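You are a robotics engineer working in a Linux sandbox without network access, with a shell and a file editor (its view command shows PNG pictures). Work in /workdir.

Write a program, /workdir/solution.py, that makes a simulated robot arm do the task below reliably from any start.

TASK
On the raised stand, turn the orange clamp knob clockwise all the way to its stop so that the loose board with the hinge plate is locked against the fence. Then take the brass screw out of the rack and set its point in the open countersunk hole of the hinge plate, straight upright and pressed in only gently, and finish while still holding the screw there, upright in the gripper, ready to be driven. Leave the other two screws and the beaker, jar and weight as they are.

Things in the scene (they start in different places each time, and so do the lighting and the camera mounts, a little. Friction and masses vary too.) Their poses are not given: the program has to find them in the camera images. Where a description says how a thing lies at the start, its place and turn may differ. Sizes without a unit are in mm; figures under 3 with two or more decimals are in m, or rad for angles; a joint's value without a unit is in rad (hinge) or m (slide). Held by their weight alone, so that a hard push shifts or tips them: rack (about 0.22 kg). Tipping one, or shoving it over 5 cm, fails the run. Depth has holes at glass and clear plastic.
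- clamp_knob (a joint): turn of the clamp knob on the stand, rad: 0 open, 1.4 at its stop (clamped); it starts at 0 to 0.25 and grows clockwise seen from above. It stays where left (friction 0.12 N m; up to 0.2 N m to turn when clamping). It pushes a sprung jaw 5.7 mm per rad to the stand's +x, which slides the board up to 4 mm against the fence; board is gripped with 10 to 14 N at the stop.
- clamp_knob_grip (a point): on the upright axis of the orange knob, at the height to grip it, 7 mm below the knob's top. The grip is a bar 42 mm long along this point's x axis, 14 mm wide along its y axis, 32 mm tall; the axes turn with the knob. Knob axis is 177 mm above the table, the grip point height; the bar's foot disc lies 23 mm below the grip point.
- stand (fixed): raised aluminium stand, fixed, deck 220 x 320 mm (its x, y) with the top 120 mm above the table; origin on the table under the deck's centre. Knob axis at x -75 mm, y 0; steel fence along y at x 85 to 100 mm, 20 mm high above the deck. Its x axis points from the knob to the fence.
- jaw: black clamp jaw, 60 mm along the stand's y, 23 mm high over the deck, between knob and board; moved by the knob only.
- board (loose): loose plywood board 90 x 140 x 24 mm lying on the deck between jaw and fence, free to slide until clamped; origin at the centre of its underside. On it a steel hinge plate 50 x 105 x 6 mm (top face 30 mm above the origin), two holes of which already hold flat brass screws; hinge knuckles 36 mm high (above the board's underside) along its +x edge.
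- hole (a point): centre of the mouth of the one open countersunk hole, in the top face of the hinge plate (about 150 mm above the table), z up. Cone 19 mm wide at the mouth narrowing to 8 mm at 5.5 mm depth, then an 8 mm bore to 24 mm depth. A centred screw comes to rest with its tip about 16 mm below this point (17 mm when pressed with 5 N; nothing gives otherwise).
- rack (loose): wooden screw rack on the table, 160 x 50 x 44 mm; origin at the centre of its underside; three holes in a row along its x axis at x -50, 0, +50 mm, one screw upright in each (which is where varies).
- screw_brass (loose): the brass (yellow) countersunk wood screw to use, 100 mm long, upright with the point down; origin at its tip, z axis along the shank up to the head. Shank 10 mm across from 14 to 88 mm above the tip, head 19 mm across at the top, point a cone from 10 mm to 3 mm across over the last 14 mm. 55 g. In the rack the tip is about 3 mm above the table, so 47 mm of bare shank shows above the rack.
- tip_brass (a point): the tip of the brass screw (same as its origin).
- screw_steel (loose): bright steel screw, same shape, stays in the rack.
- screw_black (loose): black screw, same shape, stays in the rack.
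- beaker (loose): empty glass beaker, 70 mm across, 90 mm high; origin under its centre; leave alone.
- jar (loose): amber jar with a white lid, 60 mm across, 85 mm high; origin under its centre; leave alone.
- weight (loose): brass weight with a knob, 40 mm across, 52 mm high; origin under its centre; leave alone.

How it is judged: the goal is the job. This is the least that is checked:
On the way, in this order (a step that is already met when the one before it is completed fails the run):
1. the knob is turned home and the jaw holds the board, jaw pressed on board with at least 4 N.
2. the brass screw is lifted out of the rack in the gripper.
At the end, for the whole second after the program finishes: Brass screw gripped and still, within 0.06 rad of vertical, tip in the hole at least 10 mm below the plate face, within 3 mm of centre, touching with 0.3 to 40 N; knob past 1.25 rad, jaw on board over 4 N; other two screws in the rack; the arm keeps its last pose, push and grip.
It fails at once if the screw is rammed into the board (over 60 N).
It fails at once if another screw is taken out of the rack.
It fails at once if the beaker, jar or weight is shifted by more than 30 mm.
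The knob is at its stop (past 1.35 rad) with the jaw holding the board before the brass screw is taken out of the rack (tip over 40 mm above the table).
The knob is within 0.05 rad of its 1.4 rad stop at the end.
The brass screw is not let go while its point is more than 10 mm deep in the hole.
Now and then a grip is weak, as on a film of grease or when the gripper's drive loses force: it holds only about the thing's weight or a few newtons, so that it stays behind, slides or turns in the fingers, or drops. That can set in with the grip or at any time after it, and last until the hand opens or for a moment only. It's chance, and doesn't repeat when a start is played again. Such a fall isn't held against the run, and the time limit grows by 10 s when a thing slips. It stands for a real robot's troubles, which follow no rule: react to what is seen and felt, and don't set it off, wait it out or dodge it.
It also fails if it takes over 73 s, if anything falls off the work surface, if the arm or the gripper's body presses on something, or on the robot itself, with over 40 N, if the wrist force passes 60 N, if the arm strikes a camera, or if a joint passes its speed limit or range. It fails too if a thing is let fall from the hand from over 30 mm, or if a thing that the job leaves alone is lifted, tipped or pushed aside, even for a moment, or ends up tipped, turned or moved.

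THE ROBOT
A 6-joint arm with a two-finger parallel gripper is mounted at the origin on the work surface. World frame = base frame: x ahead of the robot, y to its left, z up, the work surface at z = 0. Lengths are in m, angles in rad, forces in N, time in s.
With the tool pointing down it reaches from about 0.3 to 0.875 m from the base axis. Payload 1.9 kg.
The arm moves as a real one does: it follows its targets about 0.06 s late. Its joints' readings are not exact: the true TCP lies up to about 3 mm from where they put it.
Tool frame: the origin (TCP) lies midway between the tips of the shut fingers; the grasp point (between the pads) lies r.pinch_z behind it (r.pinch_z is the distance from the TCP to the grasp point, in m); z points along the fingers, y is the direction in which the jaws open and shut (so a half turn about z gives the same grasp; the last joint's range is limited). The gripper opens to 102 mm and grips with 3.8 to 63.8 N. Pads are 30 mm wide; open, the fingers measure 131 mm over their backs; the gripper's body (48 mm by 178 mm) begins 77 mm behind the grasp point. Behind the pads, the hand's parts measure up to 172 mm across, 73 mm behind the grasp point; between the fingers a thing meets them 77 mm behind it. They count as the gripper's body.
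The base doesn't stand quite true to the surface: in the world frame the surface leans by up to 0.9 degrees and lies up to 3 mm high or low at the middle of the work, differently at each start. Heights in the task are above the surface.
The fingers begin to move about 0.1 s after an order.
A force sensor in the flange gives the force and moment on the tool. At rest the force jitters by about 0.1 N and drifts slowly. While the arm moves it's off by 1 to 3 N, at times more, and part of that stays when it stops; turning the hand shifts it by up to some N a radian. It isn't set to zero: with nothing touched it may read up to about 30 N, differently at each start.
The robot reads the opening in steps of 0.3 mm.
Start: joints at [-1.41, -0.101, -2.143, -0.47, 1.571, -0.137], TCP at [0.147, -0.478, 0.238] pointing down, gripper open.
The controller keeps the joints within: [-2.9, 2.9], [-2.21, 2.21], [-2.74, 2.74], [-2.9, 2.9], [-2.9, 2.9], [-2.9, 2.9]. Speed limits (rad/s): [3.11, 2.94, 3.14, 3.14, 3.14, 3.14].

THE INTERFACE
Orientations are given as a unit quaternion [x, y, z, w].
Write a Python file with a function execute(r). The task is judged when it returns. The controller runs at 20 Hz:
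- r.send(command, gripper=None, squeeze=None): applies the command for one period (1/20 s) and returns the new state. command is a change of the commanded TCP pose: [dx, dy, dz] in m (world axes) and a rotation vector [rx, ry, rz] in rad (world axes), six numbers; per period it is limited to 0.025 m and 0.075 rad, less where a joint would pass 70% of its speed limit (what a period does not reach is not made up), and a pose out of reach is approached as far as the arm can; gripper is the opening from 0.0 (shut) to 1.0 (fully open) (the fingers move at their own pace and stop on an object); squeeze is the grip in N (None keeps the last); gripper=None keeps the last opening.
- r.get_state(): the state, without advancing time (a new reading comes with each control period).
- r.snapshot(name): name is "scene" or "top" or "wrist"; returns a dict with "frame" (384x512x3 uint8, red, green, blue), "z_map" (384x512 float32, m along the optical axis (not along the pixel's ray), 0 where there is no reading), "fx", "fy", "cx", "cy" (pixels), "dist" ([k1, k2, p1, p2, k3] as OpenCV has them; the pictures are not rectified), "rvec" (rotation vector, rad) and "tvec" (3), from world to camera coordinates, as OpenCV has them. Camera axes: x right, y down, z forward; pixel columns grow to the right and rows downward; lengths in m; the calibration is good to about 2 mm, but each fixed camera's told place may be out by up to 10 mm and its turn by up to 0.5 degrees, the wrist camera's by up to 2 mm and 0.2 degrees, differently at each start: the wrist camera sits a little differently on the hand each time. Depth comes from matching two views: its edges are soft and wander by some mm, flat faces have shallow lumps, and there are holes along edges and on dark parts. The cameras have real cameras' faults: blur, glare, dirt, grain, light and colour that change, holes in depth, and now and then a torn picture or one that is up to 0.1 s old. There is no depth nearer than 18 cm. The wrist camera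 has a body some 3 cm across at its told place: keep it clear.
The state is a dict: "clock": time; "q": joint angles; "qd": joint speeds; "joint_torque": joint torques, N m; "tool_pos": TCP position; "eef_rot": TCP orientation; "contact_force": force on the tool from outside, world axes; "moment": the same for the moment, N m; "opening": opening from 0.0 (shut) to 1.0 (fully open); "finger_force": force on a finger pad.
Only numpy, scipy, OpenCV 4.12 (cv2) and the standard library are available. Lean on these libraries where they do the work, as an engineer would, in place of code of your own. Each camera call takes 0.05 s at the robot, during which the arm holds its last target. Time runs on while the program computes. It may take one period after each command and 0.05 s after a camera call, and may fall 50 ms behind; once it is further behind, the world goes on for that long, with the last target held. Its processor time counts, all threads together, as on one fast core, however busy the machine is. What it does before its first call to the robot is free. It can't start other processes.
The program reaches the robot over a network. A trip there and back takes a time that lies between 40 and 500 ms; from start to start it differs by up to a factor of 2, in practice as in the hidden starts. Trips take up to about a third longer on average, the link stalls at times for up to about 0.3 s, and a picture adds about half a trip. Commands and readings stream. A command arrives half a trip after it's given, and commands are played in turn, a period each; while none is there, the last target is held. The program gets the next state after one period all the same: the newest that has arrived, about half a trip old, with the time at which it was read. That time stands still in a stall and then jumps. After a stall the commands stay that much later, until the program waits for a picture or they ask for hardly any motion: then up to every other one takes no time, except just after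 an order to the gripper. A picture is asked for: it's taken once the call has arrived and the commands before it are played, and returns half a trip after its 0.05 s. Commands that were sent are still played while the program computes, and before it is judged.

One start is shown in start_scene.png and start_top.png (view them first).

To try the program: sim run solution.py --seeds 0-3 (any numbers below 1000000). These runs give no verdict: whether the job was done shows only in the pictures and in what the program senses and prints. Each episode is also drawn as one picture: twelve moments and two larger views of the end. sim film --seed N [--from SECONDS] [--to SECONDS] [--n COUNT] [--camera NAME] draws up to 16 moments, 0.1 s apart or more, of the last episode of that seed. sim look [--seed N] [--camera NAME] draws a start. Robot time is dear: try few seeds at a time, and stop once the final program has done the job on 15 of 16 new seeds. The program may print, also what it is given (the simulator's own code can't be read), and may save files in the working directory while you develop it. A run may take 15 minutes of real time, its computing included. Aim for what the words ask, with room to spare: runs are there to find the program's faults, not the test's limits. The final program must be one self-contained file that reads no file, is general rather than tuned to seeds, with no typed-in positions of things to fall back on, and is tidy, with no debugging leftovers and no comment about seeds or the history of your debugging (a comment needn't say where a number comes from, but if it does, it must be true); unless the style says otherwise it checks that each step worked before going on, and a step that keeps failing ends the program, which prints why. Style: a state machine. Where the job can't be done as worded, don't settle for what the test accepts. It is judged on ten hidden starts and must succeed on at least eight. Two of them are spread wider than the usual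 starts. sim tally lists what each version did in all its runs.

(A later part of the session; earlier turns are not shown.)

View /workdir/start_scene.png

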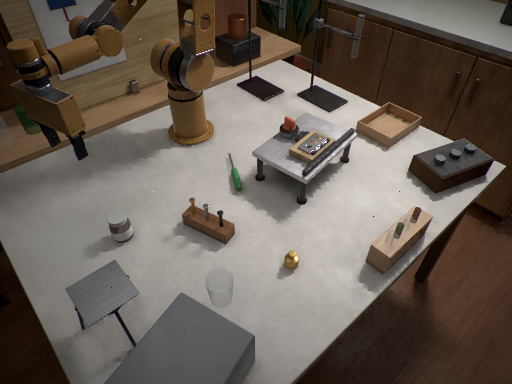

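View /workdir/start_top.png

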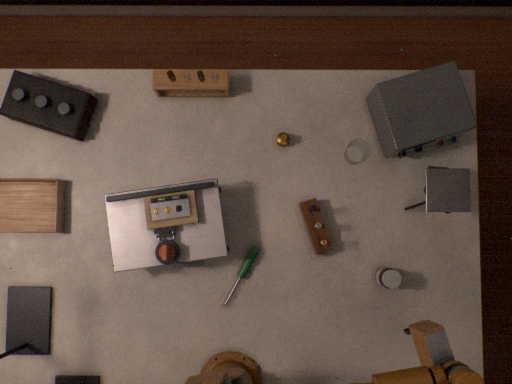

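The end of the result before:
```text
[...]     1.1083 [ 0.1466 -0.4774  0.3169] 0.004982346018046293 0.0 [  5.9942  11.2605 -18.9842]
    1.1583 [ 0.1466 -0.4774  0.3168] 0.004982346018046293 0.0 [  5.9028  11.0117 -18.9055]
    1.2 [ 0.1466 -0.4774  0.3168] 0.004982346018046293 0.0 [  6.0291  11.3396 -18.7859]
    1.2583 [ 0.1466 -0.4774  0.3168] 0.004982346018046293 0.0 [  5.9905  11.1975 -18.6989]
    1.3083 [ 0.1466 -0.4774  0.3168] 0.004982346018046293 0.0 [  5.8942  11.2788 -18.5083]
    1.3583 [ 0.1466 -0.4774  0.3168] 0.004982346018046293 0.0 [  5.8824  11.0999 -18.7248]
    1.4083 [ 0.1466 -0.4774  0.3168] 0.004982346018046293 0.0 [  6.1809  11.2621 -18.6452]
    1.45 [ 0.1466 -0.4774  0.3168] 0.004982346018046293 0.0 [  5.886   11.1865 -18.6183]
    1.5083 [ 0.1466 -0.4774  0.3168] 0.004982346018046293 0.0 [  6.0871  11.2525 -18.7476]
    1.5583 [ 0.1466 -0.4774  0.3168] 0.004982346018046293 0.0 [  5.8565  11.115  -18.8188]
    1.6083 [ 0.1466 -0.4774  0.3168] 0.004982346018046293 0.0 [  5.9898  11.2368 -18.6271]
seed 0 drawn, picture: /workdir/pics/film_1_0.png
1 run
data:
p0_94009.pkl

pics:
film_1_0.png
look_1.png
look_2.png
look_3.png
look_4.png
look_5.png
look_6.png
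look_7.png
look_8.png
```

```bash
cd /workdir; cat > viz.py <<'E'
import numpy as np,cv2,pickle
def cloud(c):
    K=np.array([[c['fx'],0,c['cx']],[0,c['fy'],c['cy']],[0,0,1]])
    u,v=np.meshgrid(np.arange(512.),np.arange(384.))
    n=cv2.undistortPoints(np.dstack([u,v]).reshape(-1,1,2),K,c['dist']).reshape(384,512,2)
    P=np.dstack([n,np.ones((384,512))])*c['z_map'][...,None]
    R=cv2.Rodrigues(c['rvec'])[0]
    W=(P-c['tvec'])@R; W[c['z_map']==0]=np.nan
    return W
def hm(c,lo=-0.02,hi=0.2):
    z=cloud(c)[...,2]
    im=cv2.applyColorMap(np.uint8(np.clip((np.nan_to_num(z)-lo)/(hi-lo),0,1)*255),cv2.COLORMAP_TURBO); im[np.isnan(z)]=0
    return im
E
python3 -c "
from viz import *
d=pickle.load(open('data/p0_94009.pkl','rb'))
cv2.imwrite('m.png',cv2.resize(np.vstack([np.hstack([d[n]['frame'][...,::-1],hm(d[n])]) for n in ('top','scene')]),None,fx=1.8,fy=1.8))"
```

View /workdir/m.png

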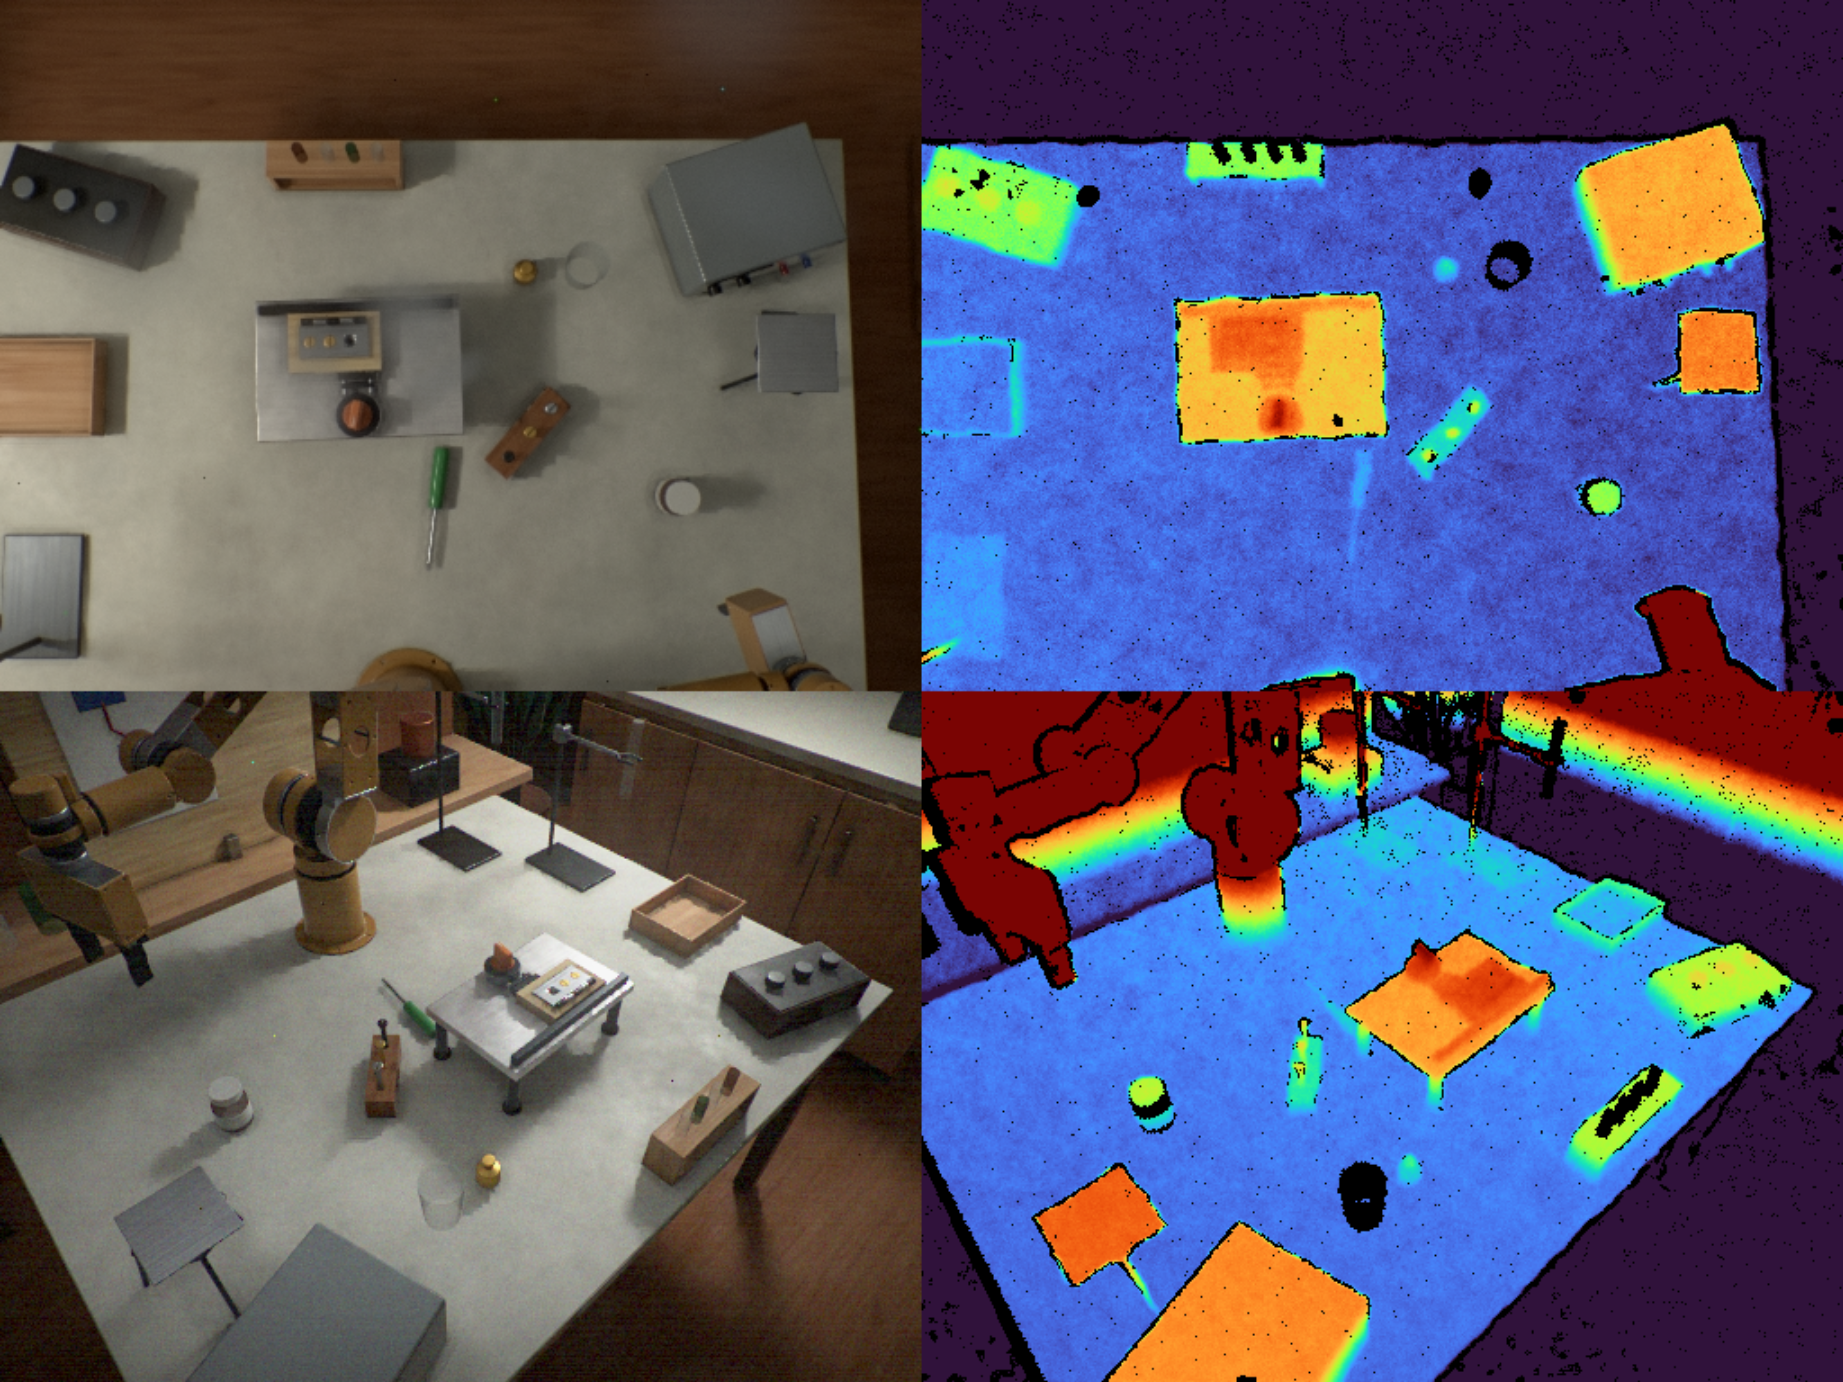

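```bash
cd /workdir; cat > base.py <<'E'
import cv2
import numpy as np
from scipy import ndimage, optimize
from scipy.spatial.transform import Rotation

cv2.setNumThreads(1)
PERIOD = 0.05
UP = np.array([0.0, 0.0, 1.0])

def wrap(angle, period=2 * np.pi):
    return (angle + period / 2) % period - period / 2

def turn(yaw):
    return Rotation.from_rotvec(yaw * UP)

def down(yaw):
    return turn(yaw) * Rotation.from_rotvec([np.pi, 0, 0])

class Picture:
    def __init__(self, shot):
        self.rgb = shot["frame"]
        self.depth = shot["z_map"]
        self.K = np.array([[shot["fx"], 0, shot["cx"]], [0, shot["fy"], shot["cy"]], [0, 0, 1]])
        self.dist = np.asarray(shot["dist"], float)
        self.R = Rotation.from_rotvec(np.ravel(shot["rvec"])).as_matrix()
        self.eye = -self.R.T @ np.ravel(shot["tvec"])

    def cloud(self, step=1):
        v, u = np.nonzero(self.depth[::step, ::step] > 0)
        v, u = v * step, u * step
        flat = cv2.undistortPoints(np.float32(np.c_[u, v])[:, None], self.K, self.dist)[:, 0]
        local = np.c_[flat, np.ones(len(flat))] * self.depth[v, u, None]
        return local @ self.R + self.eye, self.rgb[v, u].astype(float)

    def project(self, points):
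        local = (points - self.eye) @ self.R.T
        flat = local[..., :2] / local[..., 2:]
        r2 = (flat ** 2).sum(-1, keepdims=True)
        flat = flat * (1 + r2 * (self.dist[0] + r2 * (self.dist[1] + r2 * self.dist[4])))
        return flat * np.diag(self.K)[:2] + self.K[:2, 2]

    def sample(self, points):
        return cv2.remap(np.float32(self.rgb), np.float32(self.project(points)), None, cv2.INTER_LINEAR, borderMode=cv2.BORDER_REPLICATE)

def fit_table(points):
    near = points[np.abs(points[:, 2]) < 0.04][::7]
    design = np.c_[near[:, :2], np.ones(len(near))]
    plane = np.array([0, 0, np.median(near[:, 2])])
    for band in (0.02, 0.01, 0.006):
        keep = np.abs(design @ plane - near[:, 2]) < band
        plane = np.linalg.lstsq(design[keep], near[keep, 2], rcond=None)[0]
    return plane

CELL = 0.004
ORG = np.array([0.15, -0.7])
def height_map(points):
    plane = fit_table(points)
    h = points[:, 2] - points[:, :2] @ plane[:2] - plane[2]
    shape = (200, 350)
    ij = np.round((points[:, :2] - ORG) / CELL).astype(int)
    ok = ((ij >= 0) & (ij < shape)).all(1) & (h > -0.03)
    grid = np.full(shape, -1, np.float32)
    np.maximum.at(grid, tuple(ij[ok].T), np.float32(h[ok]))
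    idx = ndimage.distance_transform_edt(grid < -0.5, return_distances=False, return_indices=True)
    return grid[tuple(idx)], plane

def find_stand(grid):
    mask = cv2.morphologyEx(np.uint8((grid > 0.105) & (grid < 0.21)), cv2.MORPH_OPEN, np.ones((5, 5), np.uint8))
    best = None
    for c in cv2.findContours(mask, cv2.RETR_EXTERNAL, cv2.CHAIN_APPROX_NONE)[0]:
        xy = np.float32(c[:, 0, ::-1] * CELL + ORG)
        centre, size, deg = cv2.minAreaRect(xy)
        err = abs(min(size) - 0.22) + abs(max(size) - 0.32)
        yaw = np.radians(deg) + (np.pi / 2 if size[0] > size[1] else 0)
        if best is None or err < best[0]:
            best = err, np.array(centre), yaw
    err, centre, yaw = best
    def h(x):
        p = centre + x * np.array([np.cos(yaw), np.sin(yaw)])
        i, j = np.round((p - ORG) / CELL).astype(int)
        return grid[i-2:i+3, j-2:j+3].mean()
    if h(0.075) > h(-0.075): yaw += np.pi
    return centre, wrap(yaw), err

def find_rack(grid):
    g = np.clip(grid, 0, 0.07)
    x, y = np.mgrid[-26:27, -26:27] * CELL
    best = None
    for yaw in np.radians(np.arange(-90, 90, 6)):
        a, b = x * np.cos(yaw) + y * np.sin(yaw), y * np.cos(yaw) - x * np.sin(yaw)
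        model = np.float32(0.044 * ((abs(a) < 0.08) & (abs(b) < 0.025)))
        for s in (-0.05, 0, 0.05):
            model[np.hypot(a - s, b) < 0.009] = 0.07
        w = np.float32((abs(a) < 0.095) & (abs(b) < 0.04))
        cost = cv2.matchTemplate(g, model, cv2.TM_SQDIFF, mask=w) / w.sum()
        ij = np.unravel_index(cost.argmin(), cost.shape)
        if best is None or cost[ij] < best[0]:
            best = cost[ij], (np.array(ij) + 26) * CELL + ORG, yaw
    return best[1], best[2], best[0] ** 0.5

class Arm:
    def __init__(self, r):
        self.r = r
        self.state = r.get_state()
        self.pos = np.array(self.state["tool_pos"]); self.rot = Rotation.from_quat(self.state["eef_rot"])
    def step(self, pos=None, rot=None, **grip):
        pos = self.pos if pos is None else np.array(pos, float); rot = self.rot if rot is None else rot
        self.state = self.r.send(np.r_[pos - self.pos, (rot * self.rot.inv()).as_rotvec()], **grip)
        self.pos, self.rot = pos, rot
    def wait(self, t):
        for _ in range(round(t / PERIOD)): self.step()
    def move(self, pos, rot=None, speed=0.3, spin=0.9):
        rot = self.rot if rot is None else rot
        p0, r0 = self.pos, self.rot
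        rv = (rot * r0.inv()).as_rotvec(); d = np.linalg.norm(pos - p0)
        n = int(np.ceil(max(d / speed, np.linalg.norm(rv) / spin, np.sqrt(d / 0.2), 0.1) / PERIOD))
        for t in np.arange(1, n + 1) / n:
            s = t * t * (3 - 2 * t)
            self.step(p0 + s * (pos - p0), Rotation.from_rotvec(s * rv) * r0)
    def look(self, name="wrist"):
        p = Picture(self.r.snapshot(name)); self.state = self.r.get_state(); return p
E
cat > logger.py <<'E'

_execute = execute
def execute(r):
    import pickle, traceback, time
    np.set_printoptions(precision=4, suppress=True, linewidth=200)
    class L:
        def __init__(s): s.log=[]; s.pics=[]; s.pinch_z=r.pinch_z
        def get_state(s): return r.get_state()
        def send(s,c,gripper=None,squeeze=None):
            st=r.send(c,gripper=gripper,squeeze=squeeze); s.log.append(dict(st,cmd=np.array(c),g=gripper,sq=squeeze)); return st
        def snapshot(s,n):
            c=r.snapshot(n); s.pics.append(dict(c,name=n,state=r.get_state(),k=len(s.log))); return c
    l=L()
    try: _execute(l)
    except Exception: traceback.print_exc(); print(traceback.format_exc())
    finally:
        fn='data/%s_%06d.pkl'%(TAG,int(abs(l.pics[0]['tvec'][0])*1e6))
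        pickle.dump((l.log,l.pics),open(fn,'wb')); print('LOG',fn)
E
cat > p1.py <<'E'
TAG='p1'
def execute(r):
    a=Arm(r); p=a.look('top'); print(a.state['clock'])
    g,plane=height_map(p.cloud()[0]); c,yaw,e=find_stand(g); rc,ry,re=find_rack(g)
    a.step(); print(a.state['clock'],plane,c,yaw,e,rc,ry,re)
    def shot():
        a.wait(0.35); t=a.state['clock']; a.look(); print(t,a.state['clock'],a.state['tool_pos']-a.pos,(Rotation.from_quat(a.state['eef_rot'])*a.rot.inv()).as_rotvec())
    a.move(np.r_[rc,0.24],down(ry)); a.move(np.r_[rc,0.145]); shot()
    a.move(np.r_[rc,0.25])
    S=lambda x,y,z: np.r_[c,0]+turn(yaw).apply([x,y,z])
    a.move(S(-0.055,0,0.235),down(yaw)); shot()
    a.move(S(0.01,0,0.225),down(yaw)); shot()
E
cat base.py p1.py logger.py > probe1.py; sim run probe1.py --seeds 0-5
```

```text
seed 0: ran (7.73 s, 0.16 s of it while the program computed)
  peaks (forces smoothed over 0.04 s; joint_speed as a share of its limit): {'wrist_N': 1.28, 'joint_speed': 0.31}
  printed:
    0.0917
    0.2667 [-0.003   0.0108  0.0056] [0.5556 0.0749] 0.023805025346539388 0.008701703548431389 [ 0.45  -0.192] -0.7330382858376184 0.012397873
    2.8 2.9333 [ 0.0001 -0.0012  0.0021] [-0.0028 -0.0036 -0.0013]
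    5.2333 5.35 [ 0.     -0.0011  0.0007] [-0.0003 -0.0016 -0.0013]
    6.2917 6.4083 [ 0.0003 -0.0005  0.0023] [-0.0002 -0.0046  0.    ]
    LOG data/p1_094009.pkl
seed 1: ran (8.28 s, 0.12 s of it while the program computed)
  peaks (forces smoothed over 0.04 s; joint_speed as a share of its limit): {'wrist_N': 1.3, 'joint_speed': 0.3}
  printed:
    0.1083
    0.2917 [-0.0153  0.0077  0.0054] [0.511  0.2636] 0.39707928261211833 0.00938994348049163 [ 0.506 -0.224] -0.20943951023931956 0.011485126
    2.8333 2.9917 [-0.     -0.0012  0.0019] [-0.0018 -0.0033 -0.0012]
    5.6917 5.85 [ 0.0002 -0.001   0.0008] [ 0.0008 -0.0016 -0.0011]
    6.8 6.95 [ 0.0003 -0.0004  0.0021] [ 0.0013 -0.004  -0.    ]
    LOG data/p1_067481.pkl
seed 2: ran (7.87 s, 0.16 s of it while the program computed)
  peaks (forces smoothed over 0.04 s; joint_speed as a share of its limit): {'wrist_N': 1.29, 'joint_speed': 0.28}
  printed:
    0.0917
    0.3 [0.0057 0.0125 0.0033] [0.622  0.0647] -0.27214576863410755 0.006816318631172186 [ 0.434 -0.344] -0.8377580409572782 0.013040152
    2.65 2.7667 [-0.0002 -0.0011  0.0019] [-0.003  -0.0025 -0.0011]
    5.3667 5.4917 [-0.0001 -0.0012  0.001 ] [-0.0008 -0.0019 -0.0013]
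    6.4333 6.5583 [ 0.0004 -0.0009  0.0022] [-0.0009 -0.0042 -0.0006]
    LOG data/p1_107101.pkl
seed 3: ran (7.88 s, 0.17 s of it while the program computed)
  peaks (forces smoothed over 0.04 s; joint_speed as a share of its limit): {'wrist_N': 1.29, 'joint_speed': 0.27}
  printed:
    0.1
    0.3167 [ 0.0125 -0.0006 -0.0016] [0.6288 0.0698] 0.19739591348641117 0.003510913252830511 [ 0.494 -0.304] -0.3141592653589793 0.010810965
    2.7667 2.875 [-0.0002 -0.0008  0.0015] [-0.0017 -0.0024 -0.0011]
    5.3833 5.4917 [-0.0001 -0.0008  0.0003] [ 0.0002 -0.0008 -0.0012]
    6.45 6.5667 [ 0.0003 -0.0003  0.002 ] [ 0.0001 -0.0038 -0.0003]
    LOG data/p1_089940.pkl
seed 4: ran (8.28 s, 0.15 s of it while the program computed)
  peaks (forces smoothed over 0.04 s; joint_speed as a share of its limit): {'wrist_N': 1.27, 'joint_speed': 0.51}
  printed:
    0.125
    0.325 [-0.0124 -0.0018 -0.0022] [0.563  0.0494] -0.5750722865683233 0.019373199939727775 [ 0.494 -0.292] 0.20943951023931956 0.012961397
    3.0333 3.1833 [ 0.     -0.0005  0.0013] [-0.0012 -0.0021 -0.0003]
    5.675 5.8417 [-0.0004 -0.0005 -0.0006] [-0.0002  0.0014 -0.0007]
    6.7833 6.95 [ 0.0003 -0.0003  0.0013] [-0.0006 -0.0027 -0.0001]
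    LOG data/p1_082804.pkl
seed 5: ran (8.16 s, 0.07 s of it while the program computed)
  peaks (forces smoothed over 0.04 s; joint_speed as a share of its limit): {'wrist_N': 1.48, 'joint_speed': 0.29}
  printed:
    0.0917
    0.2083 [-0.0021  0.014  -0.0082] [0.5552 0.2309] 0.04222848872624718 0.027381039261817924 [ 0.474 -0.284] -0.7330382858376184 0.0115714045
    2.6667 2.8 [-0.0001 -0.0012  0.0018] [-0.0025 -0.0027 -0.0012]
    5.6417 5.775 [ 0.     -0.0011  0.0008] [-0.     -0.0016 -0.001 ]
    6.725 6.8417 [ 0.0005 -0.0008  0.0021] [ 0.0006 -0.0042 -0.0007]
    LOG data/p1_087529.pkl
seed 0 drawn, picture: /workdir/pics/film_7_0.png
seed 1 drawn, picture: /workdir/pics/film_7_1.png
seed 2 drawn, picture: /workdir/pics/film_7_2.png
seed 3 drawn, picture: /workdir/pics/film_7_3.png
seed 4 drawn, picture: /workdir/pics/film_7_4.png
seed 5 drawn, picture: /workdir/pics/film_7_5.png
6 run
```

```bash
cd /workdir; python3 -c "
from viz import *
import glob,os
from scipy.spatial.transform import Rotation as R
np.set_printoptions(precision=4,suppress=True)
rows=[]
for f in sorted(glob.glob('data/p1_*'),key=os.path.getmtime):
    log,p=pickle.load(open(f,'rb')); print(f)
    rows.append(np.hstack([c['frame'][:310,:,::-1] for c in p[1:]]+[hm(p[2],0.1,0.2)[:310]]))
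    for c in p[1:]:
        s=c['state'];Rt=R.from_quat(s['eef_rot']);Rc=R.from_rotvec(c['rvec']);print(Rt.inv().apply(-Rc.inv().apply(c['tvec'])-s['tool_pos']),(Rt.inv()*Rc.inv()).as_rotvec())
cv2.imwrite('m.png',np.vstack(rows))"
```

View /workdir/m.png

```text
data/p1_094009.pkl
[ 0.0639  0.0099 -0.1716] [-0.1804 -0.1796  1.563 ]
[ 0.0639  0.0099 -0.1715] [-0.1806 -0.1797  1.5631]
[ 0.064   0.0099 -0.1717] [-0.1802 -0.1794  1.5632]
data/p1_107101.pkl
[ 0.0639  0.0099 -0.1715] [-0.1804 -0.1796  1.5631]
[ 0.0639  0.0099 -0.1714] [-0.1807 -0.1798  1.5631]
[ 0.0641  0.0101 -0.1718] [-0.1798 -0.1793  1.5635]
data/p1_089940.pkl
[ 0.0639  0.0099 -0.1715] [-0.1804 -0.1796  1.5631]
[ 0.0639  0.0099 -0.1714] [-0.1805 -0.1798  1.5631]
[ 0.064   0.01   -0.1718] [-0.18   -0.1791  1.5633]
data/p1_067481.pkl
[ 0.0639  0.0099 -0.1715] [-0.1804 -0.1797  1.5631]
[ 0.0639  0.0099 -0.1714] [-0.1806 -0.1798  1.5631]
[ 0.064   0.0099 -0.1717] [-0.1802 -0.1794  1.5632]
data/p1_082804.pkl
[ 0.0639  0.0099 -0.1715] [-0.1804 -0.1796  1.5631]
[ 0.0635  0.0093 -0.1711] [-0.1815 -0.1798  1.5619]
[ 0.0641  0.0099 -0.1718] [-0.18   -0.1795  1.5633]
data/p1_087529.pkl
[ 0.0639  0.0099 -0.1715] [-0.1804 -0.1796  1.5631]
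[ 0.0639  0.0098 -0.1714] [-0.1806 -0.1797  1.563 ]
[ 0.0641  0.0101 -0.1718] [-0.1799 -0.1793  1.5635]
```

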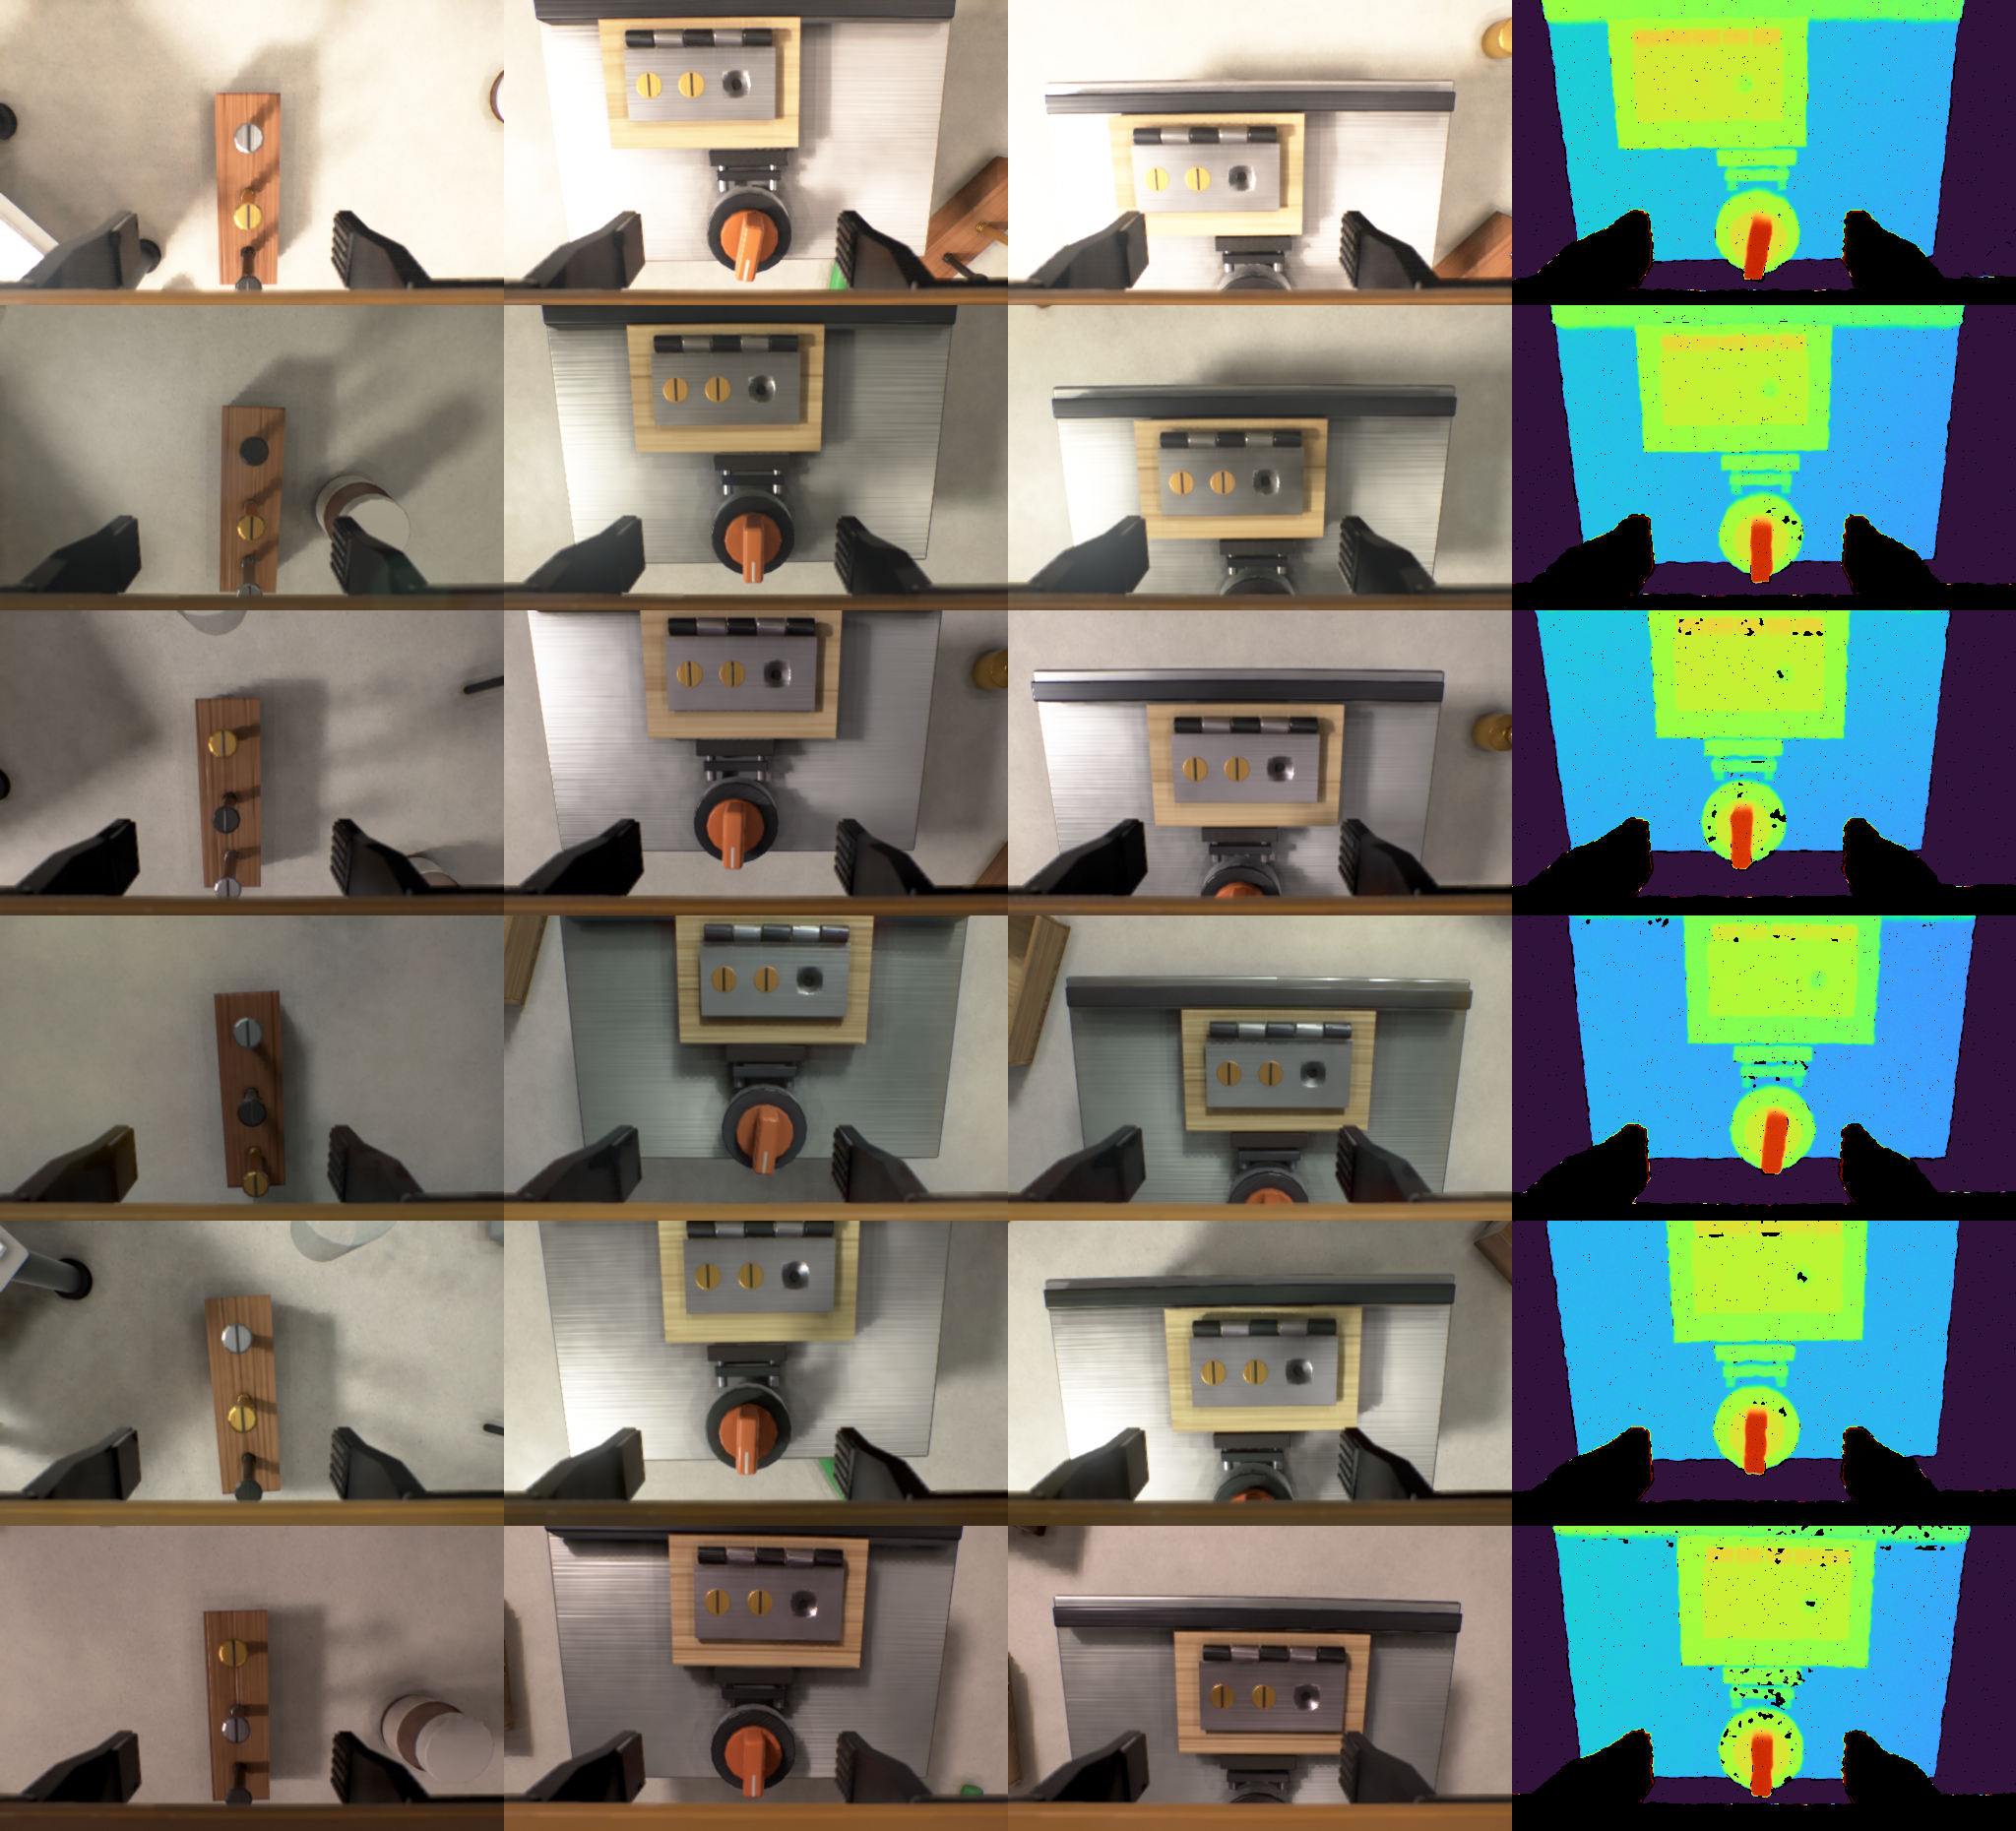

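```bash
cd /workdir; cat > t1.py <<'E'
from base import *
import glob,os,pickle
np.set_printoptions(precision=4,suppress=True)
rows=[]
def plane(P,z,band=(0.008,0.004,0.002)):
    A=np.c_[P[:,:2],np.ones(len(P))]; pl=z.copy()
    pl[2]+=np.median((P[:,2]-A@pl)[abs(P[:,2]-A@pl)<0.015])
    for b in band:
        k=abs(A@pl-P[:,2])<b; pl=np.linalg.lstsq(A[k],P[k,2],rcond=None)[0]
    return pl,(A@pl-P[:,2])[k].std()
for f in sorted(glob.glob('data/p1_*'),key=os.path.getmtime):
    log,p=pickle.load(open(f,'rb')); p=[Picture(c) for c in p]
    g,pl=height_map(p[0].cloud()[0]); c,yaw,e=find_stand(g); rc,ry,_=find_rack(g)
    P=p[1].cloud()[0]; t,s=plane(P,pl); h=P[:,2]-P[:,:2]@t[:2]-t[2]
    print(f,pl,'table',t,s,'rack',np.median(h[abs(h-.044)<.008]),np.median(h[abs(h-.103)<.005]))
    row=[]
    for k in (2,3):
        P=p[k].cloud()[0]; d,s=plane(P,pl+[0,0,.12]); h=P[:,2]-P[:,:2]@d[:2]-d[2]
        print('   deck',d,s,d@np.r_[c,1]-t@np.r_[c,1],[np.median(h[abs(h-z)<w]).round(4) for z,w in((-.12,.01),(.024,.002),(.030,.002),(.064,.005))])
        x,y=np.mgrid[0.09:-0.01:-0.00033,0.1:-0.07:-0.00033]
        W=np.r_[c,0]+np.dstack([x,y,0*x])@turn(yaw).as_matrix().T; W[...,2]=W[...,:2]@d[:2]+d[2]+0.03
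        row.append(p[k].sample(W))
        if k==2:
            x,y=np.mgrid[-0.025:-0.125:-0.00033,0.05:-0.05:-0.00033]
            W=np.r_[c,0]+np.dstack([x,y,0*x])@turn(yaw).as_matrix().T; W[...,2]=W[...,:2]@d[:2]+d[2]+0.064
            row.append(p[k].sample(W))
    rows.append(np.hstack(row))
cv2.imwrite('m.png',np.vstack(rows)[...,::-1])
E
python3 t1.py 2>/dev/null
```

View /workdir/m.png

```text
data/p1_094009.pkl [-0.003   0.0108  0.0056] table [0.0097 0.0118 0.0012] 0.0007207199064483538 rack 0.04407689161233471 0.10312433683601835
   deck [0.0062 0.0164 0.1214] 0.0007075626184050894 0.1185716141789356 [np.float64(-0.1206), np.float64(0.0241), np.float64(0.03), np.float64(0.064)]
   deck [0.0054 0.0164 0.1214] 0.0007019803727816925 0.11818074056693222 [np.float64(-0.1206), np.float64(0.0241), np.float64(0.0301), np.float64(0.0638)]
data/p1_107101.pkl [0.0057 0.0125 0.0033] table [ 0.0103  0.0079 -0.002 ] 0.0007240397816317401 rack 0.0437144752522627 0.10218406599261647
   deck [0.0094 0.0144 0.1176] 0.0007036739591704249 0.11952555615338352 [np.float64(-0.1194), np.float64(0.024), np.float64(0.03), np.float64(0.0637)]
   deck [0.0092 0.0145 0.1174] 0.0007026612534770146 0.11916321013038297 [np.float64(-0.1194), np.float64(0.0239), np.float64(0.03), np.float64(0.0643)]
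data/p1_089940.pkl [ 0.0125 -0.0006 -0.0016] table [ 0.0233  0.0055 -0.0093] 0.0007244674323707188 rack 0.043733792605494315 0.10208596407631709
   deck [0.0213 0.0108 0.1103] 0.0007125754958078656 0.11870728921724685 [np.float64(-0.1196), np.float64(0.0239), np.float64(0.0298), np.float64(0.0635)]
   deck [0.0205 0.0108 0.1103] 0.0007054858099065585 0.11821546017015058 [np.float64(-0.1196), np.float64(0.0239), np.float64(0.0298), np.float64(0.0627)]
data/p1_067481.pkl [-0.0153  0.0077  0.0054] table [-0.0044  0.0008  0.0047] 0.0007203276472871837 rack 0.04396410767374512 0.10266962835918952
   deck [-0.0088  0.0071  0.1247] 0.0007117171167009725 0.1194138171702459 [np.float64(-0.1201), np.float64(0.0241), np.float64(0.0302), np.float64(0.064)]
   deck [-0.0092  0.007   0.1245] 0.0006999000568690608 0.11900808187971315 [np.float64(-0.12), np.float64(0.0241), np.float64(0.0302), np.float64(0.0654)]
data/p1_082804.pkl [-0.0124 -0.0018 -0.0022] table [-0.001  -0.0028  0.0056] 0.0007198567531402472 rack 0.0437165820555937 0.10230607180356759
   deck [-0.0027  0.0042  0.1257] 0.0007063043126187051 0.11949017767720535 [np.float64(-0.1196), np.float64(0.024), np.float64(0.0298), np.float64(0.0634)]
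   deck [-0.0025  0.0038  0.1255] 0.000702641830112509 0.11938313166971751 [np.float64(-0.1196), np.float64(0.0239), np.float64(0.0298), np.float64(0.0639)]
data/p1_087529.pkl [-0.0021  0.014  -0.0082] table [ 0.0084  0.0123 -0.002 ] 0.000726366671274547 rack 0.04381155842037483 0.10247494150345145
   deck [0.0052 0.02   0.1178] 0.0007055381939625686 0.11986124290658326 [np.float64(-0.12), np.float64(0.024), np.float64(0.0299), np.float64(0.0637)]
   deck [0.005  0.0197 0.1177] 0.0007033392026201276 0.11951263816670393 [np.float64(-0.12), np.float64(0.0239), np.float64(0.0299), np.float64(0.064)]
```

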